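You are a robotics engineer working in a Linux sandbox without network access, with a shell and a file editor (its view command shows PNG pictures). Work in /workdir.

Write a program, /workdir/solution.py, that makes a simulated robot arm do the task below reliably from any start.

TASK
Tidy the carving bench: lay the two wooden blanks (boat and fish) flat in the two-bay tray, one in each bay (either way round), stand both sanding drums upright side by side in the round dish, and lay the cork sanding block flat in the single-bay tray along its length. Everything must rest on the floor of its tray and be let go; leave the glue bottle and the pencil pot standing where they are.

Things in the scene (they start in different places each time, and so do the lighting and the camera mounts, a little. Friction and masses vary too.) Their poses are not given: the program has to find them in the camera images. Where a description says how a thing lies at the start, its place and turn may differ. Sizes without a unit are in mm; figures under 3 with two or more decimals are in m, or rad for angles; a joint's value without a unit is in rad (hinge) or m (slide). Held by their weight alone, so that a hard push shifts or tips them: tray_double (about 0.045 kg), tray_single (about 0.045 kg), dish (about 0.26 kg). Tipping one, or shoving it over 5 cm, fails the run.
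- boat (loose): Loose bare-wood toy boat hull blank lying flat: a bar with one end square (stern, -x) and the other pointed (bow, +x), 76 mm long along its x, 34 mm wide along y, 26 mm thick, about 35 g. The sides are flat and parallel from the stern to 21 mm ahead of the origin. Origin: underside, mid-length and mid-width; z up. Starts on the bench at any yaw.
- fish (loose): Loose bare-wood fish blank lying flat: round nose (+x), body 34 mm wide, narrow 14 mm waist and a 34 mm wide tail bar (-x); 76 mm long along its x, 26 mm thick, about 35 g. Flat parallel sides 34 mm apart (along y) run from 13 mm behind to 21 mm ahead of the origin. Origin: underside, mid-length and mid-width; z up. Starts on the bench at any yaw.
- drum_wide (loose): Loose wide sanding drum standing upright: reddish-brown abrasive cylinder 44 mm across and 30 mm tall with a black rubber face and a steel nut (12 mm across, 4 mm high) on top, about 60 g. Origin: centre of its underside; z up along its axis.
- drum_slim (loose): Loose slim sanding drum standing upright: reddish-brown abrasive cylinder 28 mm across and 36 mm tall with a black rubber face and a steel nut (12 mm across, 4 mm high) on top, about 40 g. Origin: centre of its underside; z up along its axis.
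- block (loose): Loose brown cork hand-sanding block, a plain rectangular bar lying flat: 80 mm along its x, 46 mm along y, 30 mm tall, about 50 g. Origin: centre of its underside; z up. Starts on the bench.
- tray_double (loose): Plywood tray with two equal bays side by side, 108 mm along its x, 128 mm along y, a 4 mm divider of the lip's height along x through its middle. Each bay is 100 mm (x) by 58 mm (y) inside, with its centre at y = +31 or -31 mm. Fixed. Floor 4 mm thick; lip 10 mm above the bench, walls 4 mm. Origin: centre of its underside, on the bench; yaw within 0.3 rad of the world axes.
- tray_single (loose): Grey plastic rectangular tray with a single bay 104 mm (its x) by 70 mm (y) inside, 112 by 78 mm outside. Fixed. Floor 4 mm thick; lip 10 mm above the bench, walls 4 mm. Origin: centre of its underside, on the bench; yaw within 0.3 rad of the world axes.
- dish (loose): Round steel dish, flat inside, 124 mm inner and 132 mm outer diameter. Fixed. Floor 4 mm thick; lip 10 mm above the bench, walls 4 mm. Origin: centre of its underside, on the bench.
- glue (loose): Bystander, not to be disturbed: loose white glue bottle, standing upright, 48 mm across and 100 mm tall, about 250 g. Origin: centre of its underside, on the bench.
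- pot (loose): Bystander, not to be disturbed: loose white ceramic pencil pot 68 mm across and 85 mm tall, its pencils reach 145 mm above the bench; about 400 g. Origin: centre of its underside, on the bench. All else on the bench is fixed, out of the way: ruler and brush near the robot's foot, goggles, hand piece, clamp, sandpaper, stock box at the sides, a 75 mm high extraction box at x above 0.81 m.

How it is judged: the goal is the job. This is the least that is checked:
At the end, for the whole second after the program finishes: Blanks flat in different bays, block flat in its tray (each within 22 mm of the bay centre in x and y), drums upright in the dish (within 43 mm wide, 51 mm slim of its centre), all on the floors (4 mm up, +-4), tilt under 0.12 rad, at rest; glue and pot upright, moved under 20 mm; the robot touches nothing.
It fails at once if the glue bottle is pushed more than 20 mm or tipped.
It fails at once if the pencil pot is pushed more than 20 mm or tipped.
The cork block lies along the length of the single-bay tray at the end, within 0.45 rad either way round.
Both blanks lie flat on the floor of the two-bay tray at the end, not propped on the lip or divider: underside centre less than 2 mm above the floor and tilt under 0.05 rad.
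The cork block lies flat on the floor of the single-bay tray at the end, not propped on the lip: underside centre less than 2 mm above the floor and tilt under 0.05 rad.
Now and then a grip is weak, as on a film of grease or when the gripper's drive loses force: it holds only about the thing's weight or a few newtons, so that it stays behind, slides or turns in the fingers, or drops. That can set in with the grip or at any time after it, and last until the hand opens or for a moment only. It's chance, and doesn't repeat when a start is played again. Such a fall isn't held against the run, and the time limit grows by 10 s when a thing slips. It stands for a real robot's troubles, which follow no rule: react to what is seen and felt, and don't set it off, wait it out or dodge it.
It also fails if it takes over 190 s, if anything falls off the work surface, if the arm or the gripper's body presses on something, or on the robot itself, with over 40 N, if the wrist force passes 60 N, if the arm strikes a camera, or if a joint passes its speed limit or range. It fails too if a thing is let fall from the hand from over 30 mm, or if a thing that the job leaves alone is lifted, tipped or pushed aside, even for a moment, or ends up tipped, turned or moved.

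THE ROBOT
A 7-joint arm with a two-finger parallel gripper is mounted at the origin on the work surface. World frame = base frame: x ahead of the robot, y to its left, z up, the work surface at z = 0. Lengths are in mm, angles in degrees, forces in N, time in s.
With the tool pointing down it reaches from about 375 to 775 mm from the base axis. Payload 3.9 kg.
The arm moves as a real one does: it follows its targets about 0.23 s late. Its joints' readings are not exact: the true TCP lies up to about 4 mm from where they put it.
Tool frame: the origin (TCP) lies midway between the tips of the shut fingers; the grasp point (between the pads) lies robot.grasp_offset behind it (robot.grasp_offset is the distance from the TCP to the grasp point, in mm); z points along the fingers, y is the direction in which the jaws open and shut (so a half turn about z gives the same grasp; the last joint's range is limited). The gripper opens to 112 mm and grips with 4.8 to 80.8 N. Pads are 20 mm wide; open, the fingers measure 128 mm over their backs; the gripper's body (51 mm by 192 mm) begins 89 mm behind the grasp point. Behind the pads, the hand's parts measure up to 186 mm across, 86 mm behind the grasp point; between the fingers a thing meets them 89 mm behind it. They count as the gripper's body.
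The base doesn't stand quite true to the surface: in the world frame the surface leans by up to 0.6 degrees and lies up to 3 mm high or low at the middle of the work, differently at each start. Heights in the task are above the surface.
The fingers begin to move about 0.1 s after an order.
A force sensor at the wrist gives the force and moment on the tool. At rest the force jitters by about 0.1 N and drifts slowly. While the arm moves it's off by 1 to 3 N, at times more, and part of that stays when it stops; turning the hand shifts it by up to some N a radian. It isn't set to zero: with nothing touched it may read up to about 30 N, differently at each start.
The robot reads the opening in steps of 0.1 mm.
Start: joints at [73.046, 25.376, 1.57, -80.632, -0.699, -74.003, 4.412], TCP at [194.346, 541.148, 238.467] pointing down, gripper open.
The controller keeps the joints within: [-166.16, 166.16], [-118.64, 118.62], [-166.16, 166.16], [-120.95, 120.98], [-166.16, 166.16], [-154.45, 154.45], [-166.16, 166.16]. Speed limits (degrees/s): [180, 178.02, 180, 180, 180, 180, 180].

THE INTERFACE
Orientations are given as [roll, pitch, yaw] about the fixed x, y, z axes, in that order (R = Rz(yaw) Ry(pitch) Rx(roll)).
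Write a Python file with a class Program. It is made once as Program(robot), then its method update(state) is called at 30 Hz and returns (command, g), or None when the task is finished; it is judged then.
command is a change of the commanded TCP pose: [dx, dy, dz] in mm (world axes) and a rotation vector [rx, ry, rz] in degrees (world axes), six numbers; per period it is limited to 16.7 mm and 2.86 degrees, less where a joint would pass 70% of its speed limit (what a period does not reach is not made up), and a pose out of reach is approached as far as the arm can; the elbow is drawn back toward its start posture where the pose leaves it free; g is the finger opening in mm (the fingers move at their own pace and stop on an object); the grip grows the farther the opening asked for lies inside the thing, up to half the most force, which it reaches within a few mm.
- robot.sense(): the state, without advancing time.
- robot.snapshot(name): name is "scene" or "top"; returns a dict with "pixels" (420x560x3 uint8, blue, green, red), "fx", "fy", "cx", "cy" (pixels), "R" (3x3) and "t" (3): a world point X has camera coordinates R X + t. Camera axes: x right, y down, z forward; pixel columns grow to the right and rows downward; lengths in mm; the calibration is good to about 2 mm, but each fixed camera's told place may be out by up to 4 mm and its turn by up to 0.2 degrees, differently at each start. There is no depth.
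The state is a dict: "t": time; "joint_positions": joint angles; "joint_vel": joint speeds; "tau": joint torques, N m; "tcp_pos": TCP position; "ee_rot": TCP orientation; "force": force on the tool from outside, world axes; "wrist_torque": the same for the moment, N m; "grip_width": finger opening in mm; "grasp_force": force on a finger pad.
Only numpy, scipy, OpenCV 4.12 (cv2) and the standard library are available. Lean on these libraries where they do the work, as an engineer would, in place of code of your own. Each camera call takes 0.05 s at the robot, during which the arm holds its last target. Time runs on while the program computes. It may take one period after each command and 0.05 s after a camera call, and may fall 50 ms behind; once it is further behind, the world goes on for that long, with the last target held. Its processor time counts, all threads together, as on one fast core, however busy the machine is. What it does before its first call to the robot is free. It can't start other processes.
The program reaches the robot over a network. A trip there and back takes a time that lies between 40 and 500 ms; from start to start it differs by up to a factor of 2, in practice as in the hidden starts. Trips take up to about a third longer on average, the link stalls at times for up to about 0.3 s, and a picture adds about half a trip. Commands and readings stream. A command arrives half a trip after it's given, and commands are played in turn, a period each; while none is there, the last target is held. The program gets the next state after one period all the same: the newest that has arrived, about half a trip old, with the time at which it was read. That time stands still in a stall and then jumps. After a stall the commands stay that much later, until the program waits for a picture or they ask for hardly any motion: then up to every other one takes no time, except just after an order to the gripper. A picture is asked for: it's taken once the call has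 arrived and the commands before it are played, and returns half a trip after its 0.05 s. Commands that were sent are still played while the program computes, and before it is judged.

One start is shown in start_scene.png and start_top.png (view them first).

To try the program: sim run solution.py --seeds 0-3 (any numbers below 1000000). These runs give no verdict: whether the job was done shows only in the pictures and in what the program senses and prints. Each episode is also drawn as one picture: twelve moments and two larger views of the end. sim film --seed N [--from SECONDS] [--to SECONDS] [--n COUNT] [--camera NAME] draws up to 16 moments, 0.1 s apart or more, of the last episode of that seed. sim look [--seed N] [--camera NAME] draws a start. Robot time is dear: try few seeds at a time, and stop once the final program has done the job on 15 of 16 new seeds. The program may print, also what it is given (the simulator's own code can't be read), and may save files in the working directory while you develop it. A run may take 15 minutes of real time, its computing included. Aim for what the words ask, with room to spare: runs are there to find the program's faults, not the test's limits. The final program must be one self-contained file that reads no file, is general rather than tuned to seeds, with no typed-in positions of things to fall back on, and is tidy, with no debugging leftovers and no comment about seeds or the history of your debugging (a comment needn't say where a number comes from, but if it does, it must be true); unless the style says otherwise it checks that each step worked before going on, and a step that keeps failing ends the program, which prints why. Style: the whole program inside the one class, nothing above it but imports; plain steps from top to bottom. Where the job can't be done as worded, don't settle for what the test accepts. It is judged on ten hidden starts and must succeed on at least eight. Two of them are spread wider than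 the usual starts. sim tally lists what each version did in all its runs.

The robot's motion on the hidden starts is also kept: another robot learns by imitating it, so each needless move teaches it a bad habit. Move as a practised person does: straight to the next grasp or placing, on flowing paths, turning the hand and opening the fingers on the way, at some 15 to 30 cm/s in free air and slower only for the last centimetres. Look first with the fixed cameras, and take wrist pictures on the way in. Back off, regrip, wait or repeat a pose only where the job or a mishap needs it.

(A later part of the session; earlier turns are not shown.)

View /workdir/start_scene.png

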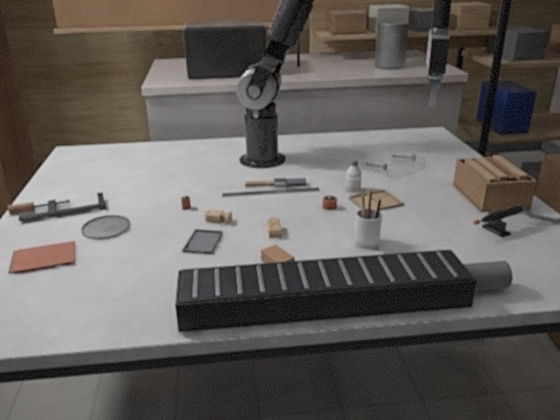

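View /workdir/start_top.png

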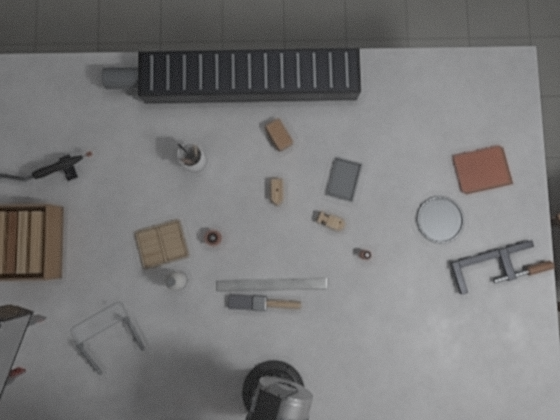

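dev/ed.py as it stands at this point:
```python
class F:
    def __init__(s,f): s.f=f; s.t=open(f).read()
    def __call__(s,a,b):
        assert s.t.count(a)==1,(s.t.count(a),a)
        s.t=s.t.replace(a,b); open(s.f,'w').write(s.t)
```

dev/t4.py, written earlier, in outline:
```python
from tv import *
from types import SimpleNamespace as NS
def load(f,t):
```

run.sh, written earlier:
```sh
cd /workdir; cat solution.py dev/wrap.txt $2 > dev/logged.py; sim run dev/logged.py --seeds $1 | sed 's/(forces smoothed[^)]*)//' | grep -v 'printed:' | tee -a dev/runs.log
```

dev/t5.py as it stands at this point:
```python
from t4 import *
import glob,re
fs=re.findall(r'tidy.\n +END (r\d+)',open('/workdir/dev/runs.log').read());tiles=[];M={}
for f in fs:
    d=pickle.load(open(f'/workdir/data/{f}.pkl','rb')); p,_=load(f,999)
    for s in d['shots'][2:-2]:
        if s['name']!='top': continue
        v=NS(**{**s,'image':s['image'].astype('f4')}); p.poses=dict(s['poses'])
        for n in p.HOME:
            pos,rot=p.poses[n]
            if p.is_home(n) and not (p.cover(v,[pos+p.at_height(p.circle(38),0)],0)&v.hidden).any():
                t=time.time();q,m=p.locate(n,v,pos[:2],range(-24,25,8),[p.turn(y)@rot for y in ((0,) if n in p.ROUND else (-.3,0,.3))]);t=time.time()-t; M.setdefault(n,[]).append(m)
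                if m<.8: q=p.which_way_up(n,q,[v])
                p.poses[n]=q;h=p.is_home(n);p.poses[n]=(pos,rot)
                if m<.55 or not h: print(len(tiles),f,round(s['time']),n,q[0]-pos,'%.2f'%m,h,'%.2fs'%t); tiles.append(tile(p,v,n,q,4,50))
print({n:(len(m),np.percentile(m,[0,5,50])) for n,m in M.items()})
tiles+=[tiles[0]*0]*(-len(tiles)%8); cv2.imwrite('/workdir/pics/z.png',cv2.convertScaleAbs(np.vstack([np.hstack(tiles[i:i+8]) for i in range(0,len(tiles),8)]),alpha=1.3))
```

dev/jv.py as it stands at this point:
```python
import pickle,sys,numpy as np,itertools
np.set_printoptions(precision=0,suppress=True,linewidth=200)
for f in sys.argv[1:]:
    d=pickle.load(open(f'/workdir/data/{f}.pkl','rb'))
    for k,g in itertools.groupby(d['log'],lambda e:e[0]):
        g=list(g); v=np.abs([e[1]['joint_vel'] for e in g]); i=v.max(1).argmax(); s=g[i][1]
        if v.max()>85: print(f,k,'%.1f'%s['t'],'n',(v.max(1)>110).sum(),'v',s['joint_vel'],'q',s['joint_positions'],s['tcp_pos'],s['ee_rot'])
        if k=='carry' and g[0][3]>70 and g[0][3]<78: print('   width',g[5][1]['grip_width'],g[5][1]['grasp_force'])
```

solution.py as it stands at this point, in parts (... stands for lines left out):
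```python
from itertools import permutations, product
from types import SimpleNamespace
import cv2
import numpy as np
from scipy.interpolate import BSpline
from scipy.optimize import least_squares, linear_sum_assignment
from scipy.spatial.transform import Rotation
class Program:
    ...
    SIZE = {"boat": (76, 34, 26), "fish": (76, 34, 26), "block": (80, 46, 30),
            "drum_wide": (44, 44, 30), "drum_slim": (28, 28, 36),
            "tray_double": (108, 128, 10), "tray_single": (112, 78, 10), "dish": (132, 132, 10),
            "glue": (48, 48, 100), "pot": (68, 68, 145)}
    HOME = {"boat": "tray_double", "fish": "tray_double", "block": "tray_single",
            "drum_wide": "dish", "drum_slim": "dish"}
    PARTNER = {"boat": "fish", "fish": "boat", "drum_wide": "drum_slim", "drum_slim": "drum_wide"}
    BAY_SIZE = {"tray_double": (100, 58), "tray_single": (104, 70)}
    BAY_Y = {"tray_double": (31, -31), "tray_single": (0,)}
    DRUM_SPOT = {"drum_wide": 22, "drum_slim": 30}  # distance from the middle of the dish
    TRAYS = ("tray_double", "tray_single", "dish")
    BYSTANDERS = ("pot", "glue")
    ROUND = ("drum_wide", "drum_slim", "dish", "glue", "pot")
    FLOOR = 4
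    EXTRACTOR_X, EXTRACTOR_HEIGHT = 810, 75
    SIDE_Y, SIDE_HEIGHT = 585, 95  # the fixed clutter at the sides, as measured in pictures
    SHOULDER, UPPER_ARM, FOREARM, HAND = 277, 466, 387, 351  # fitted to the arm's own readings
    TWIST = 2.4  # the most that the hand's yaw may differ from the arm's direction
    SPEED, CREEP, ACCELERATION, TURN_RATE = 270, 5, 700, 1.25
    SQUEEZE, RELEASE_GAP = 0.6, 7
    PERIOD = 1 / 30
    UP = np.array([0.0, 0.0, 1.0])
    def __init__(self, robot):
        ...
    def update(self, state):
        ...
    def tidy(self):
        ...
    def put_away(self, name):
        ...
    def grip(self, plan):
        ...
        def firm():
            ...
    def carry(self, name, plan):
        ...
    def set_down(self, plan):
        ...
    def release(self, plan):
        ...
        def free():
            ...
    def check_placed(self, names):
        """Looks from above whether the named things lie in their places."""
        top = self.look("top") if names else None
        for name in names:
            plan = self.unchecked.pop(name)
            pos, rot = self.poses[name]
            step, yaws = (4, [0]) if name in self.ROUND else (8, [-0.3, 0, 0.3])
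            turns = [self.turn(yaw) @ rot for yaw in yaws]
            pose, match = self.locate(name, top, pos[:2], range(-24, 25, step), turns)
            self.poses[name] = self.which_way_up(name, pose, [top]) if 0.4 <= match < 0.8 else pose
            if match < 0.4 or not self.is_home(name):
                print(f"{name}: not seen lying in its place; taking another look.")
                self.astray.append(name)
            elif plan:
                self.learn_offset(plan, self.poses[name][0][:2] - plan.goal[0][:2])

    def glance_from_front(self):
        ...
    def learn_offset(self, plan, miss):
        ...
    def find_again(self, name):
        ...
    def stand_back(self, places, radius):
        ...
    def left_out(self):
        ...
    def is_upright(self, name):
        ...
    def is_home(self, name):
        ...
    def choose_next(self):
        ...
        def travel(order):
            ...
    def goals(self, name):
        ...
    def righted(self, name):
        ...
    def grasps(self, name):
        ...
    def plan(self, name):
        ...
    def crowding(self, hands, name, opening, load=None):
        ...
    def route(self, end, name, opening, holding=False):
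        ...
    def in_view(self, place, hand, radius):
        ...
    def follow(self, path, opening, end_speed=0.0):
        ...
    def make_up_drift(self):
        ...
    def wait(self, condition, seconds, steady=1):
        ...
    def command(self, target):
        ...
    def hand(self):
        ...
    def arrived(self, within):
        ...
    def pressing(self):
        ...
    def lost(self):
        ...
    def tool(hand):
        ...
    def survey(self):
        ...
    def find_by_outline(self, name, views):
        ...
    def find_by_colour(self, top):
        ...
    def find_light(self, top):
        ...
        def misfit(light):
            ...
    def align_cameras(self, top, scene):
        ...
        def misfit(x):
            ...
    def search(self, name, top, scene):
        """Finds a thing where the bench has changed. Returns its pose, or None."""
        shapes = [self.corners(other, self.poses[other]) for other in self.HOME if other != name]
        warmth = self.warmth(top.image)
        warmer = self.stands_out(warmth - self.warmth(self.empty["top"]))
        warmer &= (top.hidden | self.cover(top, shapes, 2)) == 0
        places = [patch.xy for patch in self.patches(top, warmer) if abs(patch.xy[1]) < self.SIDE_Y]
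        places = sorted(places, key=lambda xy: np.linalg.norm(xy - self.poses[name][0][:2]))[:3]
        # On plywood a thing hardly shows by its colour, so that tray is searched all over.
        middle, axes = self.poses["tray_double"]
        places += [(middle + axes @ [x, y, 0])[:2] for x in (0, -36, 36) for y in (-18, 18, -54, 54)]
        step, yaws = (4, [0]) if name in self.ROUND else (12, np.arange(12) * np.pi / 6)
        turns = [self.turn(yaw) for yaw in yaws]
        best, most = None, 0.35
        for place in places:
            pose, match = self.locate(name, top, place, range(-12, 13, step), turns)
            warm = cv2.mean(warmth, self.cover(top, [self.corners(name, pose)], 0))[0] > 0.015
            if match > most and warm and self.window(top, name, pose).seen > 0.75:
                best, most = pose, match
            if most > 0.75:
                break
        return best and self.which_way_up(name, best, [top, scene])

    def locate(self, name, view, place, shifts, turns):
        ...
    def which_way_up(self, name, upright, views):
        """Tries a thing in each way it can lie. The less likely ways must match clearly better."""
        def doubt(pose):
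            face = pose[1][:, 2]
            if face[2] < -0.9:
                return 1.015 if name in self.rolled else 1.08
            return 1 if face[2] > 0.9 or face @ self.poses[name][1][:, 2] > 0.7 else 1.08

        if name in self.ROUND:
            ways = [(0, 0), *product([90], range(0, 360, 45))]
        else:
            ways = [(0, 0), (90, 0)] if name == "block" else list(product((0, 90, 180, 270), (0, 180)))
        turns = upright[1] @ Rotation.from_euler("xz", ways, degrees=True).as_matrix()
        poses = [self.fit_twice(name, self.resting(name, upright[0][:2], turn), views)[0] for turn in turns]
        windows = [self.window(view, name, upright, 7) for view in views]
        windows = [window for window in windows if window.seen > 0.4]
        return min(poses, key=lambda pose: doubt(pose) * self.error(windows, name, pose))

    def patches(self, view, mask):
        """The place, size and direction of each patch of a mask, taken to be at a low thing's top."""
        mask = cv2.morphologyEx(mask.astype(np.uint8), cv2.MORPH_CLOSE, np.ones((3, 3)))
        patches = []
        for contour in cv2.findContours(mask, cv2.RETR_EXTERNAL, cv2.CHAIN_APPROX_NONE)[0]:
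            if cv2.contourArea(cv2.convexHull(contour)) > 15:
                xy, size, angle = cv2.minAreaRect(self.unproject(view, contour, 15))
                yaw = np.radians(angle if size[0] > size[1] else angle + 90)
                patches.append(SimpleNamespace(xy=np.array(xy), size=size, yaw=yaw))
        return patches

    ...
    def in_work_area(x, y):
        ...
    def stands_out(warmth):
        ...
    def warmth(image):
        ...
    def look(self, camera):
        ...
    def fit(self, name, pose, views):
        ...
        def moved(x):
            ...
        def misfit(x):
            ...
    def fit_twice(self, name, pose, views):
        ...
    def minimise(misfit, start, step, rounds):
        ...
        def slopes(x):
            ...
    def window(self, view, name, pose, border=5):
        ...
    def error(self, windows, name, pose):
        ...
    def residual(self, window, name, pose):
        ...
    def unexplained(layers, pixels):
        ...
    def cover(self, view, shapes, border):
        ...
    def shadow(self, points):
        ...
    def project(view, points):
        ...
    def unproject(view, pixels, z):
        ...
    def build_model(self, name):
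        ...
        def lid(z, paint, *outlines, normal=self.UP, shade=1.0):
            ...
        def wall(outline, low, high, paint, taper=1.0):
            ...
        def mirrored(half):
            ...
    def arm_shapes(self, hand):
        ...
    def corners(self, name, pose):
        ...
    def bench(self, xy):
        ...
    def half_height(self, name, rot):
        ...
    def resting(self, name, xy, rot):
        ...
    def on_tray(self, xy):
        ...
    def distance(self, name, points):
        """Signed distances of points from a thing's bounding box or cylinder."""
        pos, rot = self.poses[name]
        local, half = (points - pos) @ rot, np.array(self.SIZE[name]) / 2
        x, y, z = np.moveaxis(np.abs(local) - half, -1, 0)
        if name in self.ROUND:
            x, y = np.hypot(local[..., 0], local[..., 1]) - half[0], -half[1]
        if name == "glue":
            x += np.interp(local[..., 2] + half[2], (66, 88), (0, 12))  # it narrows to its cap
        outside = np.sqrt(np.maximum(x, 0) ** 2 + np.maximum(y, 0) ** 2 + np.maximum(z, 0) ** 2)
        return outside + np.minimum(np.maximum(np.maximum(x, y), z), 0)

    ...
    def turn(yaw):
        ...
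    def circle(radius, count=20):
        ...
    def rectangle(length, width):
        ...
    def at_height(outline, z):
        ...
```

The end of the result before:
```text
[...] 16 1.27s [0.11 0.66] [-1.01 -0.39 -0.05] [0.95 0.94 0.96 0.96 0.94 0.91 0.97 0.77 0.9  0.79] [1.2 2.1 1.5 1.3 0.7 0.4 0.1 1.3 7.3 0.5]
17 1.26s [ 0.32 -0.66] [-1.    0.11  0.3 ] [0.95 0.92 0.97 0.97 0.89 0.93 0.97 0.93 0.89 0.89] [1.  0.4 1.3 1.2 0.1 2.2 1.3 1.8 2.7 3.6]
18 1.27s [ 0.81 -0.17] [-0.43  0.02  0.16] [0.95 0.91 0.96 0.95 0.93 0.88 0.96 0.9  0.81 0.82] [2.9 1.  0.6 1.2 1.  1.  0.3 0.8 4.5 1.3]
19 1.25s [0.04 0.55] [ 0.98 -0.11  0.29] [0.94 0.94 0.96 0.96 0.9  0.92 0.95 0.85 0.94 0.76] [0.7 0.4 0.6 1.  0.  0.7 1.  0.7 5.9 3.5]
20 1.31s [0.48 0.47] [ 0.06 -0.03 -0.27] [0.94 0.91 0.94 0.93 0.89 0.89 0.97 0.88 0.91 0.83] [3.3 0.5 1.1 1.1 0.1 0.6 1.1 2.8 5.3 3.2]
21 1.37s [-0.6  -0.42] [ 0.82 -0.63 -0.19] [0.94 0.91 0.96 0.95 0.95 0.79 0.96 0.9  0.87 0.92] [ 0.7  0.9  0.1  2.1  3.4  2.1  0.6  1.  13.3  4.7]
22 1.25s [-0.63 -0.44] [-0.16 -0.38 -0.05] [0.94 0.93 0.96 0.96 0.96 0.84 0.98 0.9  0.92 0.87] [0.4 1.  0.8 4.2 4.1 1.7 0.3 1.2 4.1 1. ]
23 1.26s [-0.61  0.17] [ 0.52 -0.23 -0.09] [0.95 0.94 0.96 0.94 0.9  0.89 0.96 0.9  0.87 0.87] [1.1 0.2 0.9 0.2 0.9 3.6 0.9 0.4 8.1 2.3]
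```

```bash
cd /workdir; python3 - <<'E'
import sys; sys.path.insert(0,'dev')
from ed import F
r=F('solution.py')
r('''        weights = np.eye(3) - (0.29 if name in self.HOME else 0.2)
''','''        by_change = bool(self.empty) and name in self.HOME
        weights = np.eye(3) - (0.29 if by_change else 0.2)
''')
r("if self.empty and name in self.HOME else 0 * pixels","if by_change else 0 * pixels")
r("ramp=ramp, seen=","ramp=ramp, by_change=by_change, seen=")
r("halo = cv2.GaussianBlur(layers[..., 0], (0, 0), 3)[window.used]  # soft shade around a thing","halo = window.by_change * cv2.GaussianBlur(layers[..., 0], (0, 0), 3)[window.used]  # soft shade")
r("if 0.4 <= match < 0.8 else pose","if name in self.ROUND else pose")
r("if match < 0.4 or not self.is_home","if match < 0.5 or not self.is_home")
r('''            return 1 if face[2] > 0.9 or face @ self.poses[name][1][:, 2] > 0.7 else 1.08
''','''            if face[2] > 0.9:
                return 1
            return 1.5 if name in self.ROUND else 1.15 - 0.04 * face @ self.poses[name][1][:, 2]
''')
r("best, most = None, 0.35","best, most = None, 0.5")
r=F('dev/t5.py'); r("range(-24,25,8)","range(-24,25,4 if n in p.ROUND else 8)"); r("if m<.8:","if n in p.ROUND:")
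r("M.setdefault(n,[]).append(m)","M.setdefault(n,[]).append(m); w=p.window(v,n,q); M.setdefault(n+'_sig',[]).append(np.sqrt(m*w.variance/len(w.pixels)))")
r=F('dev/t7.py'); r("'%s %.2f'%(n[-4:],p.fit(n,u,[v])[1])","'%s %.2f %.1f'%(n[-4:],p.fit(n,u,[v])[1],sig(p,n,u,v))")
r("from t4 import *\n","from t4 import *\ndef sig(p,n,u,v):\n    w=p.window(v,n,u); return np.sqrt(p.fit(n,u,[v])[1]*w.variance/len(w.pixels))\n")
r("q[0],q[1][:,2],","'%.1f'%sig(p,n,u,V[0]),q[0],q[1][:,2],w(n,u,V[:1])[1][:,2],")
E
python3 dev/t7.py & python3 dev/t5.py > /tmp/a; wait; cat /tmp/a
```

```text
r360228762 13.1 boat upright match 0.86 8.4 [ 390.5  -160.99   17.15] [-0.21 -0.98  0.  ] [-0.23 -0.97  0.  ] ratio 2.89
r360228762 24.5 fish upright match 0.81 7.8 [414.09 265.71  18.14] [ 0.43 -0.9   0.  ] [ 0.43 -0.9   0.  ] ratio 1.52
r360228762 36.3 block upright match 0.75 7.7 [ 553.89 -181.24   22.42] [0.55 0.83 0.  ] [0.61 0.8  0.  ] ratio 3.92
r360228762 46.5 drum_wide upright match 0.92 10.3 [ 428.51 -404.72   21.38] [0.88 0.48 0.  ] [0.85 0.52 0.  ] ratio 2.39
r360228762 59 drum_slim upright match 0.96 9.8 [446.5   99.55  14.6 ] [ 0.62 -0.78  0.  ] [0. 0. 1.] ratio 2.07
r330791367 11.9 boat upright match 0.86 6.5 [ 462.28 -211.43   16.91] [-0.83 -0.56  0.  ] [-0.82 -0.57 -0.  ] ratio 1.32
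r330791367 22.1 fish upright match 0.89 8.7 [491.86 203.41  16.31] [-0. -1.  0.] [-0.01  1.    0.  ] ratio 1.57
r330791367 46.8 drum_slim upright match 0.94 10.8 [ 414.59 -339.61   14.36] [0.14 0.99 0.  ] [0. 0. 1.] ratio 2.12
r810678483 45.3 drum_slim upright match 0.95 9.4 [446.63 100.18  14.65] [0.07 1.   0.  ] [0. 0. 1.] ratio 1.94
r810678483 120.8 drum_slim upright match 0.95 4.9 [444.77 103.42  18.65] [0. 0. 1.] [0. 0. 1.] ratio 1.00
r609417596 41.4 drum_slim upright match 0.80 7.1 [505.96 278.47  24.13] [0. 0. 1.] [ 1.   -0.02  0.  ] ratio 1.00
r725376127 57.8 drum_slim upright match 0.92 6.6 [ 443.14 -384.34   17.72] [0. 0. 1.] [0. 0. 1.] ratio 1.65
r732018978 16.5 drum_slim upright match 0.85 6.6 [ 708.91 -105.11   22.67] [0. 0. 1.] [0. 0. 1.] ratio 0.99
r725247522 31.8 drum_slim upright match 0.88 7.2 [ 534.44 -177.92   22.43] [0. 0. 1.] [0. 0. 1.] ratio 1.00
r167815378 13.1 drum_slim upright match 0.94 8.2 [386.11 327.78  21.56] [0. 0. 1.] [0. 0. 1.] ratio 1.00
r330791367 37.1 drum_wide upright match 0.95 8.9 [464.21  32.56  14.66] [0. 0. 1.] [0. 0. 1.] ratio 1.00
r725376127 15.3 fish upright match 0.70 3.7 [574.08 207.44  17.47] [0. 0. 1.] [0. 0. 1.] ratio 1.00
r732018978 24.9 boat upright match 0.88 6.6 [ 421.04 -387.38   16.81] [0. 0. 1.] [0. 0. 1.] ratio 1.00
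r360228762 98.6 fish upright match 0.72 4.1 [ 555.12 -323.68   16.07] [0. 0. 1.] [0. 0. 1.] ratio 1.01
absent things: best false match
r609417596 - - - - - - - - -
r606815499 - - - - - - - - -
r604362881 - - - - - - - slim 0.56 6.3 -
r604479471 - - - - slim 0.62 2.0 - - - -
r632291781 - - - - - - - - -
r625579580 - slim 0.54 1.9 - - slim 0.55 1.9 - - - -
r631721430 - - - - slim 0.75 2.3 - - slim 0.72 2.2 -
r641782620 - - - - - - - - -
0 r609417596 41 drum_slim [ 4.34  0.87 -4.  ] 0.79 False 0.08s
1 r609417596 41 drum_slim [ 4.41  0.71 -4.  ] 0.81 False 0.08s
2 r725376127 11 fish [ 4.82 17.83  0.14] 0.81 False 0.09s
3 r725376127 37 block [-2.27 21.03  0.18] 0.94 False 0.09s
4 r725376127 56 drum_slim [-26.49   8.12  -0.02] 0.92 False 0.08s
5 r725376127 58 drum_slim [-23.32  -0.13  -0.11] 0.84 False 0.08s
6 r725376127 58 drum_slim [-23.33  -0.13  -0.11] 0.84 False 0.08s
7 r732018978 12 drum_slim [19.99  4.51  0.01] 0.84 False 0.08s
8 r732018978 21 boat [-20.26   5.08   0.03] 0.88 False 0.09s
9 r732018978 48 fish [  7.78 -13.31  -0.06] 0.86 False 0.09s
10 r732018978 62 block [ 2.08 17.62  0.05] 0.96 False 0.10s
11 r725247522 26 fish [-5.15 17.65 -0.03] 0.82 False 0.09s
12 r725247522 26 drum_slim [-13.34   4.04   0.02] 0.88 False 0.09s
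13 r725247522 35 drum_slim [-1.04 -0.03  0.  ] 0.88 False 0.10s
14 r725247522 41 drum_slim [-0.63 -0.08  0.  ] 0.88 False 0.09s
15 r725247522 53 block [-1.15 19.02 -0.05] 0.97 False 0.10s
16 r725247522 53 drum_slim [-0.58 -0.13  0.  ] 0.88 False 0.09s
17 r725247522 54 drum_slim [-0.8  -0.12  0.  ] 0.88 False 0.09s
18 r725247522 54 drum_slim [-1.06 -0.08  0.  ] 0.88 False 0.09s
19 r725247522 62 drum_slim [-0.57 -0.11  0.  ] 0.88 False 0.10s
{'boat': (60, array([0.72, 0.76, 0.85])), 'boat_sig': (60, array([3.23, 3.32, 4.87])), 'fish': (71, array([0.58, 0.71, 0.81])), 'fish_sig': (71, array([2.42, 2.9 , 4.96])), 'block': (57, array([0.94, 0.96, 0.97])), 'block_sig': (57, array([ 8.72,  9.4 , 12.66])), 'drum_wide': (71, array([0.9 , 0.91, 0.94])), 'drum_wide_sig': (71, array([5.47, 6.65, 9.01])), 'drum_slim': (66, array([0.79, 0.82, 0.91])), 'drum_slim_sig': (66, array([3.72, 5.16, 6.72]))}
```

```bash
cd /workdir; cat > dev/t8.py <<'E'
from t4 import *
import re
def hole(p,n,u,v):
    w=p.warmth(v.image); nut=p.cover(v,[u[0]+p.at_height(p.circle(4),p.SIZE[n][2]/2+4)],0)>0
    bh=cv2.morphologyEx(w,cv2.MORPH_BLACKHAT,np.ones((11,11))); mx=w[p.cover(v,[p.corners(n,u)],0)>0].max()
    return bh[nut].max()/mx, w[nut].min()/mx
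for f,t,n in [('r360228762',46.5,'drum_wide'),('r360228762',59,'drum_slim'),('r330791367',46.8,'drum_slim'),('r810678483',45.3,'drum_slim')]:
    p,V=load(f,t); p.which_way_up=lambda n,u,v:u; print('side',np.array(hole(p,n,p.search(n,*V),V[0])))
H=[]
for f in re.findall(r'tidy.\n +END (r\d+)',open('/workdir/dev/runs.log').read()):
    d=pickle.load(open(f'/workdir/data/{f}.pkl','rb')); p,_=load(f,999)
    for s in d['shots'][2:]:
        if s['name']!='top': continue
        v=NS(**{**s,'image':s['image'].astype('f4')}); p.poses=dict(s['poses'])
        for n in p.DRUM_SPOT:
            pos,rot=p.poses[n]
            if p.is_upright(n) and not (p.cover(v,[pos+p.at_height(p.circle(38),0)],0)&v.hidden).any():
                H.append(hole(p,n,p.locate(n,v,pos[:2],range(-24,25,4),[rot])[0],v))
                if H[-1][0]<.15: print(f,s['time'],n,np.array(H[-1]))
print(len(H),np.percentile(H,[0,1,5,50,95,99,100],axis=0).T)
E
python3 dev/t8.py
```

```text
side [0.01 0.95]
side [0.   0.89]
side [0.01 0.82]
side [0.   0.91]
r776262539 17.8167 drum_slim [0.11 0.28]
r273723170 32.3167 drum_slim [0.15 0.14]
r641782620 13.95 drum_slim [0.14 0.08]
r641782620 22.8833 drum_slim [0.14 0.08]
r641782620 29.925 drum_slim [0.13 0.07]
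r641782620 39.725 drum_slim [0.13 0.07]
r641782620 42.3 drum_slim [0.13 0.07]
r641782620 42.3 drum_slim [0.12 0.07]
r641782620 45.1583 drum_slim [0.12 0.07]
r641782620 45.1583 drum_slim [0.12 0.07]
r641782620 54.3167 drum_slim [0.11 0.07]
r641782620 54.3167 drum_slim [0.12 0.06]
r725376127 56.3333 drum_slim [0.   0.91]
r725376127 57.7917 drum_slim [0.11 0.29]
r725376127 57.7917 drum_slim [0.09 0.3 ]
224 [[ 0.    0.11  0.13  0.68  1.    1.03  1.05]
 [-0.11 -0.1  -0.09  0.06  0.35  0.43  0.91]]
```

```bash
cd /workdir; python3 - <<'E'
import sys; sys.path.insert(0,'dev')
from ed import F
r=F('solution.py')
r('''            pose, match = self.locate(name, top, pos[:2], range(-24, 25, step), turns)
            self.poses[name] = self.which_way_up(name, pose, [top]) if name in self.ROUND else pose
            if match < 0.5 or not self.is_home(name):
''','''            self.poses[name], match = self.locate(name, top, pos[:2], range(-24, 25, step), turns)
            tipped = name in self.ROUND and not self.shows_nut(name, self.poses[name], top)
            if match < 0.5 or tipped or not self.is_home(name):
''')
r('''        if name in self.ROUND:
            ways =''','''        if name in self.ROUND:
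            if self.shows_nut(name, upright, views[0]):
                return upright
            ways =''')
r('''            if face[2] > 0.9:
                return 1
            return 1.5 if name in self.ROUND else 1.15''','''            return 1 if face[2] > 0.9 else 1.15''')
r('''    def patches(''','''    def shows_nut(self, name, pose, top):
        """Whether a drum has a colourless middle from above, as it has when it stands upright."""
        warmth = self.warmth(top.image)
        nut = self.cover(top, [pose[0] + self.at_height(self.circle(4), self.SIZE[name][2] / 2 + 4)], 0)
        drum = self.cover(top, [self.corners(name, pose)], 0)
        return warmth[nut > 0].min() < 0.62 * warmth[drum > 0].max()

    def patches(''')
r('''            warm = cv2.mean(warmth, self.cover(top, [self.corners(name, pose)], 0))[0] > 0.015
            if match > most and warm and self.window(top, name, pose).seen > 0.75:
''','''            window = self.window(top, name, pose)
            warm = cv2.mean(warmth, self.cover(top, [self.corners(name, pose)], 0))[0] > 0.015
            if match > most and warm and window.seen > 0.75 and window.variance > faint * window.used.sum():
''')
r("        best, most = None, 0.5\n",'''        most, faint = (0.5, 4) if name in ("boat", "fish") else (0.62, 11)
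        best = None
''')
E
bash dev/run.sh 100-107; awk 'length>110' solution.py; wc -l solution.py; sed -n 1,420p solution.py
```

```text
seed 100: ran (42.33 s, 1.63 s of it while the program computed)
  peaks : {'wrist_N': 33.1, 'joint_speed': 0.44}
      miss [-0.7  0.8] match 0.54 off [1.3 0.1]
      miss [4.8 1.3] match 0.77 off [-1.1 -0.5]
    The bench is tidy.
    END r347622125 boat [ 0.9 31.3] 2d m0.81 | fish [  3.1 -30.7] 0d m0.82 | block [-0.4 -0.1] -1d m0.95 | drum_wide r24 m0.92 | drum_slim r28 m0.88
seed 101: ran (42.42 s, 1.52 s of it while the program computed)
  peaks : {'wrist_N': 22.19, 'joint_speed': 0.37}
    The bench is tidy.
    END r341924747 boat [ -1.3 -30.1] 1d m0.85 | fish [ 1.9 33.4] 0d m0.84 | block [-1.7 -2.3] 1d m0.96 | drum_wide r22 m0.95 | drum_slim r31 m0.92
seed 102: ran (43.15 s, 1.65 s of it while the program computed)
  peaks : {'wrist_N': 24.3, 'joint_speed': 0.45}
      miss [2.6 5. ] match 0.94 off [ 0.2 -0.1]
      miss [-4.   2.8] match 0.84 off [ 0.5 -2.2]
    The bench is tidy.
    END r342639179 boat [-5.3 33.7] -0d m0.83 | fish [  0.5 -30.2] -0d m0.82 | block [-2.9 -2.2] -0d m0.94 | drum_wide r19 m0.94 | drum_slim r33 m0.94
seed 103: ran (2.33 s, 0.57 s of it while the program computed)
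  peaks : {'wrist_N': 0.15, 'joint_speed': 0.0}
    Stopped: not found in the pictures: drum_wide.
    END r320671803 
seed 104: ran (41.72 s, 1.67 s of it while the program computed)
  peaks : {'wrist_N': 21.2, 'joint_speed': 0.3}
      miss [-3.9  5.2] match 0.93 off [ 3.8 -2.2]
    The bench is tidy.
    END r345124257 boat [  0.4 -29.4] -1d m0.83 | fish [ 0.3 32. ] 1d m0.75 | block [-3.2  0.7] 0d m0.96 | drum_wide r23 m0.93 | drum_slim r27 m0.92
seed 105: ran (39.75 s, 1.61 s of it while the program computed)
  peaks : {'wrist_N': 26.48, 'joint_speed': 0.3}
      miss [-8.3  3.1] match 0.93 off [ 5.5 -3.2]
    The bench is tidy.
    END r367968391 boat [ 0.7 32.4] 1d m0.87 | fish [  1.5 -30.5] -1d m0.89 | block [-2.5 -1.1] 2d m0.91 | drum_wide r20 m0.94 | drum_slim r29 m0.91
seed 106: ran (39.5 s, 1.57 s of it while the program computed)
  peaks : {'wrist_N': 31.03, 'joint_speed': 0.41}
    The bench is tidy.
    END r367185317 boat [  0.7 -30.9] 0d m0.81 | fish [-0.4 30.8] -0d m0.84 | block [ 1.8 -2.9] 1d m0.90 | drum_wide r22 m0.95 | drum_slim r28 m0.96
seed 107: ran (42.32 s, 1.64 s of it while the program computed)
  peaks : {'wrist_N': 25.86, 'joint_speed': 0.33}
      miss [4.5 1.8] match 0.87 off [-1.9 -1.1]
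      miss [ 2.7 -0.7] match 0.55 off [-2.4 -0.9]
    The bench is tidy.
    END r372706954 boat [ 3.  32.5] -0d m0.78 | fish [  5.1 -30.2] 0d m0.70 | block [ 0.3 -0.4] 2d m0.95 | drum_wide r23 m0.94 | drum_slim r29 m0.95
seed 100 drawn, picture: /workdir/pics/film_58_100.png
seed 101 drawn, picture: /workdir/pics/film_58_101.png
seed 102 drawn, picture: /workdir/pics/film_58_102.png
seed 104 drawn, picture: /workdir/pics/film_58_104.png
seed 105 drawn, picture: /workdir/pics/film_58_105.png
seed 106 drawn, picture: /workdir/pics/film_58_106.png
seed 107 drawn, picture: /workdir/pics/film_58_107.png
8 run
        return self.unexplained(np.c_[layers[:, 1:], bare * halo, dimming, window.ramp], window.pixels - behind)
983 solution.py
from itertools import permutations, product
from types import SimpleNamespace

import cv2
import numpy as np
from scipy.interpolate import BSpline
from scipy.optimize import least_squares, linear_sum_assignment
from scipy.spatial.transform import Rotation


class Program:
    """Tidies the carving bench. The job is in tidy(); its steps and their tools follow it.

    Lengths are in mm, angles in rad. A pose is a pair (position, rotation matrix); a thing's
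    position is the middle of its bounding box. Poses are in the world as the cameras see it;
    adding self.offset gives them as the arm reads them.
    """

    SIZE = {"boat": (76, 34, 26), "fish": (76, 34, 26), "block": (80, 46, 30),
            "drum_wide": (44, 44, 30), "drum_slim": (28, 28, 36),
            "tray_double": (108, 128, 10), "tray_single": (112, 78, 10), "dish": (132, 132, 10),
            "glue": (48, 48, 100), "pot": (68, 68, 145)}
    HOME = {"boat": "tray_double", "fish": "tray_double", "block": "tray_single",
            "drum_wide": "dish", "drum_slim": "dish"}
    PARTNER = {"boat": "fish", "fish": "boat", "drum_wide": "drum_slim", "drum_slim": "drum_wide"}
    BAY_SIZE = {"tray_double": (100, 58), "tray_single": (104, 70)}
    BAY_Y = {"tray_double": (31, -31), "tray_single": (0,)}
    DRUM_SPOT = {"drum_wide": 22, "drum_slim": 30}  # distance from the middle of the dish
    TRAYS = ("tray_double", "tray_single", "dish")
    BYSTANDERS = ("pot", "glue")
    ROUND = ("drum_wide", "drum_slim", "dish", "glue", "pot")
    FLOOR = 4
    EXTRACTOR_X, EXTRACTOR_HEIGHT = 810, 75
    SIDE_Y, SIDE_HEIGHT = 585, 95  # the fixed clutter at the sides, as measured in pictures
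    SHOULDER, UPPER_ARM, FOREARM, HAND = 277, 466, 387, 351  # fitted to the arm's own readings
    TWIST = 2.4  # the most that the hand's yaw may differ from the arm's direction
    SPEED, CREEP, ACCELERATION, TURN_RATE = 270, 5, 700, 1.25
    SQUEEZE, RELEASE_GAP = 0.6, 7
    PERIOD = 1 / 30
    UP = np.array([0.0, 0.0, 1.0])

    def __init__(self, robot):
        cv2.setNumThreads(1)
        self.robot = robot
        self.models = {name: self.build_model(name) for name in self.SIZE}
        self.poses, self.views, self.mounts, self.empty = {}, {}, {}, {}
        self.plane, self.light, self.offset = np.zeros(3), np.zeros(2), np.zeros(3)
        self.unchecked = {}  # things not yet seen lying in their places, with the plans used
        self.astray = []  # things that have to be found again
        self.rolled = set()  # things that fell over and were turned back
        self.offset_equations = [(0.6 * np.eye(2), np.zeros(2))]
        self.tries = dict.fromkeys(self.HOME, 0)
        self.state = robot.sense()
        self.target, self.opening = self.hand(), self.state["grip_width"]
        self.free_force = self.state["force"][2]
        self.steps = self.tidy()

    def update(self, state):
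        self.state = state
        try:
            return next(self.steps, None)
        except RuntimeError as reason:
            print(f"Stopped: {reason}.")
            return None

    # ---------------------------------------------------------------- the job

    def tidy(self):
        self.survey()
        while self.astray or self.left_out() or self.unchecked:
            if self.astray:
                yield from self.find_again(self.astray.pop())
            elif self.left_out():
                yield from self.put_away(self.choose_next())
            else:
                yield from self.stand_back([self.poses[name][0] for name in self.unchecked], 50)
                self.check_placed(list(self.unchecked))
        print("The bench is tidy.")

    def put_away(self, name):
        """One try at one thing. Earlier placings are checked while the fingers close."""
        self.tries[name] += 1
        if self.tries[name] > 6:
            raise RuntimeError(f"the {name} is not in its place after six tries")
        plan, fallen_over = self.plan(name), not self.is_upright(name)

        yield from self.follow(self.route(plan.pick, name, plan.opening), plan.opening)
        mishap = yield from self.grip(plan)
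        if not mishap and self.PARTNER.get(name) in self.astray:
            mishap = "its place may be blocked"
        if not mishap:
            mishap = yield from self.carry(name, plan)
        if not mishap:
            mishap = yield from self.set_down(plan)
        yield from self.release(plan)

        if mishap:
            print(f"{name}: {mishap}; taking another look.")
            self.astray.append(name)
        elif fallen_over:
            self.rolled.add(name)
            self.astray.append(name)
        else:
            self.unchecked[name] = plan

    def grip(self, plan):
        """Grips gently, so that a thing gives way if it lands early. Returns what went wrong, if anything."""
        yield from self.wait(lambda: self.arrived(7) or self.pressing(), 1.5)
        if self.pressing() or not self.arrived(7):
            return "the hand did not get to it"
        self.opening = plan.width - self.SQUEEZE
        yield self.command(self.target)
        self.check_placed([name for name in self.unchecked
                           if self.in_view(self.poses[name][0], self.target, 40)])
        self.glance_from_front()

        def firm():
            return self.state["grasp_force"] > 6 and abs(self.state["grip_width"] - plan.width) < 2.5

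        if not (yield from self.wait(firm, 1.5, steady=2)):
            if abs(self.state["grip_width"] - plan.width) > 2.5:
                return f"the fingers stopped at {self.state['grip_width']:.0f} mm, not {plan.width}"
            print("The grip feels weak; gripping again.")
            yield from self.release(plan)
            self.opening = plan.width - 2 * self.SQUEEZE
            if not (yield from self.wait(firm, 1.2, steady=2)):
                return "the fingers got no firm hold"
        return None

    def carry(self, name, plan):
        """Takes the thing to just above its place. Returns what went wrong, if anything."""
        plan.place[:2] += plan.carry_over @ (self.target - plan.pick)[:2]
        plan.place[2] += self.hand()[2] - plan.pick[2]
        plan.offset = self.offset[:2].copy()
        path = self.route(plan.place + [0, 0, 0.7, 0, 0], name, plan.width, holding=True)
        self.poses[name] = plan.goal
        for command in self.follow(path, self.opening, end_speed=self.CREEP):
            yield command
            if self.lost():
                self.poses[name] = self.resting(name, self.hand()[:2], np.eye(3))
                return "it slipped out of the fingers"
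        return None

    def set_down(self, plan):
        """Lowers the thing until the floor is felt, or to where a sliding thing must have met it."""
        forces = []
        for _ in range(105):
            if self.lost():
                return "it slipped out of the fingers"
            height = self.hand()[2]
            forces.append(self.state["force"][2])
            if height < plan.place[2] - 4:
                break
            if forces[-1] - np.median(forces) > (2.5 if height < plan.place[2] + 4 else 6):
                break
            # The target leads the hand by little, which bounds the force however late the readings are.
            step = np.clip(self.target[2] - height + 2.6, 0, self.CREEP * self.PERIOD)
            yield self.command(self.target - [0, 0, step, 0, 0])
        self.opening = plan.width + self.RELEASE_GAP
        yield self.command(self.target + [0, 0, min(height - self.target[2], 4), 0, 0])
        return None

    def release(self, plan):
        """Opens the fingers a little: opened wide inside a bay, they would wedge in it."""
        self.opening = max(plan.width, self.state["grip_width"] - 2) + self.RELEASE_GAP

        def free():
            return self.state["grip_width"] > min(self.opening - 4, 108)

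        if not (yield from self.wait(free, 3.0)):
            raise RuntimeError("the fingers do not open")

    def check_placed(self, names):
        """Looks from above whether the named things lie in their places."""
        top = self.look("top") if names else None
        for name in names:
            plan = self.unchecked.pop(name)
            pos, rot = self.poses[name]
            step, yaws = (4, [0]) if name in self.ROUND else (8, [-0.3, 0, 0.3])
            turns = [self.turn(yaw) @ rot for yaw in yaws]
            self.poses[name], match = self.locate(name, top, pos[:2], range(-24, 25, step), turns)
            tipped = name in self.ROUND and not self.shows_nut(name, self.poses[name], top)
            if match < 0.5 or tipped or not self.is_home(name):
                print(f"{name}: not seen lying in its place; taking another look.")
                self.astray.append(name)
            elif plan:
                self.learn_offset(plan, self.poses[name][0][:2] - plan.goal[0][:2])

    def glance_from_front(self):
        """Measures new placings that the arm hides from above. Their check from above comes later."""
        fresh = {name: plan for name, plan in self.unchecked.items() if plan}
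        scene = self.look("scene") if fresh else None
        for name, plan in fresh.items():
            pose, match = self.fit_twice(name, plan.goal, [scene])
            if match > 0.75 and self.window(scene, name, pose).seen > 0.9:
                self.poses[name], self.unchecked[name] = pose, None
                self.learn_offset(plan, pose[0][:2] - plan.goal[0][:2])
                if not self.is_home(name):
                    self.astray.append(name)

    def learn_offset(self, plan, miss):
        """Updates the offset between cameras and arm from how far a thing landed off its goal."""
        effect = np.eye(2) - plan.carry_over
        if np.linalg.norm(miss) < 12:
            self.offset_equations.append((effect, effect @ plan.offset - miss))
            left, right = zip(*self.offset_equations)
            offset = np.linalg.lstsq(np.vstack(left), np.hstack(right), rcond=None)[0]
            self.target[:2] -= offset - self.offset[:2]
            self.offset[:2] = offset

    def find_again(self, name):
        """Finds a thing that got away, once it lies still, and whatever it may have knocked."""
        self.unchecked.pop(name, None)
        radius = 80
        for _ in range(8):
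            yield from self.stand_back([self.poses[name][0]], radius)
            pose = self.search(name, self.look("top"), self.look("scene"))
            if pose is None:
                radius += 120
                continue
            top = self.look("top")
            self.poses[name], match = self.fit(name, pose, [top])
            if match > 0.4 and np.linalg.norm(self.poses[name][0] - pose[0]) < 4:
                break
        else:
            raise RuntimeError(f"the {name} cannot be found lying still within reach")
        for other in (*self.TRAYS, *self.HOME):
            if other != name and other not in self.astray and self.distance(other, pose[0]) < 60:
                seen, match = self.fit(other, self.poses[other], [top])
                if match > 0.55:
                    self.poses[other] = seen
                if other in self.HOME and self.is_home(other):
                    self.unchecked[other] = None
        yield from self.make_up_drift()

    def stand_back(self, places, radius):
        """Withdraws the hand the shortest way that lets the top camera see around some places."""
        here = self.target
        azimuth = np.arctan2(here[1], here[0])
        if all(self.in_view(place, here, radius) for place in places):
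            return
        stops = [np.array([r * np.cos(a), r * np.sin(a), 110, here[3] + a - azimuth, 0])
                 for r in (440, 520, 600, 680) for a in np.linspace(-1.3, 1.3, 27)
                 if r * abs(np.sin(a)) < self.SIDE_Y - 110]
        for stop in sorted(stops, key=lambda stop: np.linalg.norm(stop[:2] - here[:2])):
            if self.crowding(stop[None], None, self.opening)[0] > 0:
                stop[2] = 175
            if all(self.in_view(place, stop, radius) for place in places):
                break
        yield from self.follow(self.route(stop, None, self.opening), self.opening)
        yield from self.wait(lambda: self.arrived(25), 2.0)

    # ---------------------------------------------------------------- deciding

    def left_out(self):
        return [name for name in self.HOME if not self.is_home(name)]

    def is_upright(self, name):
        return self.poses[name][1][2, 2] > 0.9

    def is_home(self, name):
        """Whether a thing is right way up and wholly inside a bay of its tray."""
        tray = self.HOME[name]
        (pos, rot), (middle, axes) = self.poses[name], self.poses[tray]
        if not self.is_upright(name):
            return False
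        if tray == "dish":
            return abs(np.linalg.norm((pos - middle)[:2]) - self.DRUM_SPOT[name]) < 13
        outline = ((self.corners(name, (pos, rot)) - middle) @ axes)[:, :2]
        return any((np.abs(outline - [0, y]) < np.array(self.BAY_SIZE[tray]) / 2 - 1).all()
                   for y in self.BAY_Y[tray])

    def choose_next(self):
        """A thing lying badly in a tray, or else the first in the order with least empty travel."""
        def travel(order):
            starts = [self.target[:3]] + [self.poses[self.HOME[name]][0] for name in order]
            length = sum(np.linalg.norm(self.poses[name][0] - start) for name, start in zip(order, starts))
            # Nothing is known of the offset at first, and the dish leaves the most room for it.
            return length - 150 * (order[0] in self.ROUND and not any(self.tries.values()))

        in_the_way = [name for name in self.left_out() if self.on_tray(self.poses[name][0][:2])]
        return min(permutations(in_the_way or self.left_out()), key=travel)[0]

    def goals(self, name):
        """The poses in which a thing may be put down, given where its partner is."""
        tray, partner = self.HOME[name], self.PARTNER.get(name)
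        middle, axes = self.poses[tray]
        taken = (self.poses[partner][0] - middle)[:2] if partner and self.is_home(partner) else None
        if tray == "dish":
            spots = self.circle(self.DRUM_SPOT[name], 8)
            if taken is not None:
                out = np.linalg.norm(taken)
                spots = [-taken / out * max(self.DRUM_SPOT[name], 47 - out)]
            turns = [self.turn(yaw) for yaw in np.arange(12) * np.pi / 6]
        else:
            spots = [y * axes[:2, 1] for y in self.BAY_Y[tray]]
            spots = [spot for spot in spots if taken is None or spot @ taken < 0]
            turns = [axes, axes @ self.turn(np.pi)]
        return [self.resting(name, middle[:2] + spot, turn) for spot in spots for turn in turns]

    def righted(self, name):
        """The poses of a fallen thing after a quarter turn towards upright, where it lies."""
        pos, rot = self.poses[name]
        axis = rot[:, 0] if rot[2, 2] < -0.9 else np.cross(rot[:, 2], self.UP)
        rolled = Rotation.from_rotvec(np.pi / 2 * axis).as_matrix() @ rot
        return [self.resting(name, pos[:2], self.turn(yaw) @ rolled) for yaw in np.linspace(-1.5, 1.5, 7)]

    def grasps(self, name):
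        """The ways to hold a thing: yaw, tilt, shift from its middle, width held, and a cost."""
        rot, (length, width, _) = self.poses[name][1], self.SIZE[name]
        if name == "block":
            jaws = [(rot[:, 1], width, 0), (rot[:, 0], length, 3)]
        elif name not in self.ROUND:
            jaws = [(rot[:, 1], width, 0), (rot[:, 0], length - 0.7, 40)]  # the tip sinks into the pad
        elif abs(rot[2, 2]) > 0.9:
            jaws = [(np.r_[jaw, 0], width, 0) for jaw in self.circle(1, 12)[:6]]
        else:
            jaws = [(np.cross(rot[:, 2], self.UP), width, 0)]
        return [(np.arctan2(jaw[1], jaw[0]) + side, tilt, shift, held, cost + 8 * abs(tilt) + abs(shift) / 8)
                for jaw, held, cost in jaws if abs(jaw[2]) < 0.1
                for shift in ((0, -10, 10) if length - held > 30 and self.is_upright(name) else (0,))
                for side in np.array([-1.5, -0.5, 0.5, 1.5]) * np.pi
                for tilt in np.radians([0, -15, 15, -30, 30, -45, 45])]

    def plan(self, name):
        """Chooses the grasp and the goal that leave the hand room and need the least turning."""
        pos, rot = self.poses[name]
        goals = self.goals(name) if self.is_upright(name) else self.righted(name)
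        if name in self.ROUND and self.is_upright(name):
            rot = np.eye(3)
        spots, turns = map(np.array, zip(*goals))
        # The fingertips stay high enough on the thing to clear a tray's lip.
        tip_height = 13 if self.on_tray(pos[:2]) and self.is_upright(name) else 10.5
        below_middle = min(self.half_height(name, rot), self.half_height(name, turns[0])) - tip_height
        best = SimpleNamespace(cost=np.inf)
        for yaw, tilt, shift, width, cost in sorted(self.grasps(name), key=lambda grasp: grasp[-1]):
            cost += 0.8 * abs(yaw - self.target[3])
            tool = self.tool(np.array([0, 0, 0, yaw, tilt]))
            ends = turns @ rot.T @ tool
            usable = np.flatnonzero((np.abs(ends[:, 2, 1]) < 0.05) & (ends[:, 2, 2] < -0.7))
            if cost > best.cost or not len(usable) or abs(yaw - np.arctan2(pos[1], pos[0])) > self.TWIST:
                continue
            ends = ends[usable]
            swings = (np.arctan2(ends[:, 1, 0], ends[:, 0, 0]) - yaw + np.pi) % (2 * np.pi) - np.pi
            depth = (below_middle - 5 * abs(np.sin(tilt))) / np.cos(tilt)
            tips = depth * tool[:, 2] + shift * self.turn(yaw)[:, 0]
            pick = np.r_[pos + tips, yaw, tilt]
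            places = np.c_[spots[usable] + ends @ (tips @ tool), yaw + swings, -np.arcsin(ends[:, 2, 0])]
            at_pick, opening = min((self.crowding(pick[None], name, width + gap)[0] + (30 - gap) / 4,
                                    width + gap) for gap in (30, 22, 14))
            if cost + at_pick > best.cost:
                continue
            at_places = self.crowding(places, name, width + 12)
            costs = cost + at_pick + at_places + np.abs(swings)
            i = costs.argmin()
            if costs[i] < best.cost:
                # The jaws centre a thing, but an error along the pads is carried over to its place.
                carry_over = np.outer(self.turn(places[i, 3])[:2, 0], self.turn(yaw)[:2, 0])
                best = SimpleNamespace(cost=costs[i], crowding=max(at_pick, at_places[i]), pick=pick,
                                       place=places[i], goal=goals[usable[i]], width=width,
                                       opening=opening, carry_over=carry_over)
        if best.cost == np.inf or best.crowding > 110:
            raise RuntimeError(f"the hand has no safe way to move the {name}")
        return best

    def crowding(self, hands, name, opening, load=None):
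        """For each hand, a cost for being near things (but the named one) or the arm's limits."""
        fingers = [(x * (10 + 0.08 * z), y * (opening / 2 + 8 + 0.05 * z), -z)
                   for x in (-1, 0, 1) for y in (-1, 1) for z in (0, 25, 50, 75)]
        body = list(product((-26, 26), np.linspace(-96, 96, 9), (-98, -125, -155, -195)))
        points = np.vstack([fingers, body] + ([] if load is None else [load]))
        tools = self.tool(hands)
        points = points @ tools.transpose(0, 2, 1) + hands[:, None, :3]
        cost = np.zeros(len(hands))
        for other, (pos, _) in self.poses.items():
            near = np.linalg.norm(hands[:, :2] - pos[:2], axis=1) < (260 if other in self.BYSTANDERS else 150)
            if other != name and near.any():
                margin = 22 if other in self.BYSTANDERS else 3 if other in self.TRAYS else 13
                room = self.distance(other, points[near]).min(axis=1)
                cost[near] += np.maximum(margin - room, 0) ** 2 / 5
        x, y, z = points.T
        to_extractor = np.maximum(self.EXTRACTOR_X - x, z - self.EXTRACTOR_HEIGHT).min(axis=0)
        to_sides = np.maximum(self.SIDE_Y - np.abs(y), z - self.SIDE_HEIGHT).min(axis=0)
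        span = np.linalg.norm(hands[:, :3] - self.HAND * tools[:, :, 2] - self.SHOULDER * self.UP, axis=1)
        twist = np.abs(hands[:, 3] - np.arctan2(hands[:, 1], hands[:, 0]))
        excess = [15 - to_extractor, 12 - to_sides, 430 - span, span - 810, 300 * (twist - self.TWIST)]
        return cost + np.maximum(excess, 0).sum(axis=0)

    def route(self, end, name, opening, holding=False):
        """A smooth path up, across and down to a hand pose, as low and straight as there is room for."""
        start, load = self.target, None
        if holding:
            pos, rot = self.poses[name]
            box = np.array(list(product((-0.5, 0, 0.5), (-0.5, 0, 0.5), (-0.5, 0.5)))) * self.SIZE[name]
            load = (box @ rot.T + pos - start[:3]) @ self.tool(start)
        way = end[:2] - start[:2]
        aside = np.array([-way[1], way[0]]) / max(np.linalg.norm(way), 100)
        corner = min(0.3, 60 / (np.linalg.norm(way) + 1))
        shares = np.array([0, 0, 0, corner, 0.5, 1 - corner, 1, 1, 1, 1])
        knots = np.r_[0, 0, 0, np.linspace(0, 1, len(shares) - 2), 1, 1, 1]
        paths = []
        heights = (55 if holding else 70, 75, 100, 140, 190, 230)
        for height, bow in product(heights, (0, 40, -40, 80, -80, 130, -130, 200, -200)):
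            guides = start + np.outer(shares, end - start)
            guides[:, :2] += np.outer(4 * shares * (1 - shares), bow * aside)
            guides[2:-3, 2] = np.maximum(guides[2:-3, 2], height)
            guides[1, 2] = (start[2] + guides[2, 2]) / 2
            guides[-3:-1, 2] = end[2] + np.array([0.55, 0.2]) * (guides[-4, 2] - end[2])
            path = BSpline(knots, guides, 3)(np.linspace(0, 1, 241))
            length = np.linalg.norm(np.diff(path[:, :3], axis=0), axis=1).sum()
            paths.append((length + holding * height, path))
        best, least = None, np.inf
        opening = max(opening, self.opening)
        at_ends = self.crowding(np.array([start, end]), name, opening, load)
        for length, path in sorted(paths, key=lambda entry: entry[0]):
            if length < least:
                # Right above the two ends, no path has more room than the ends themselves.
                above = np.linalg.norm(path[::4, None, :2] - [start[:2], end[:2]], axis=2) < 4
                cost = length + 25 * np.max(self.crowding(path[::4], name, opening, load) - above @ at_ends)
                if cost < least:
```

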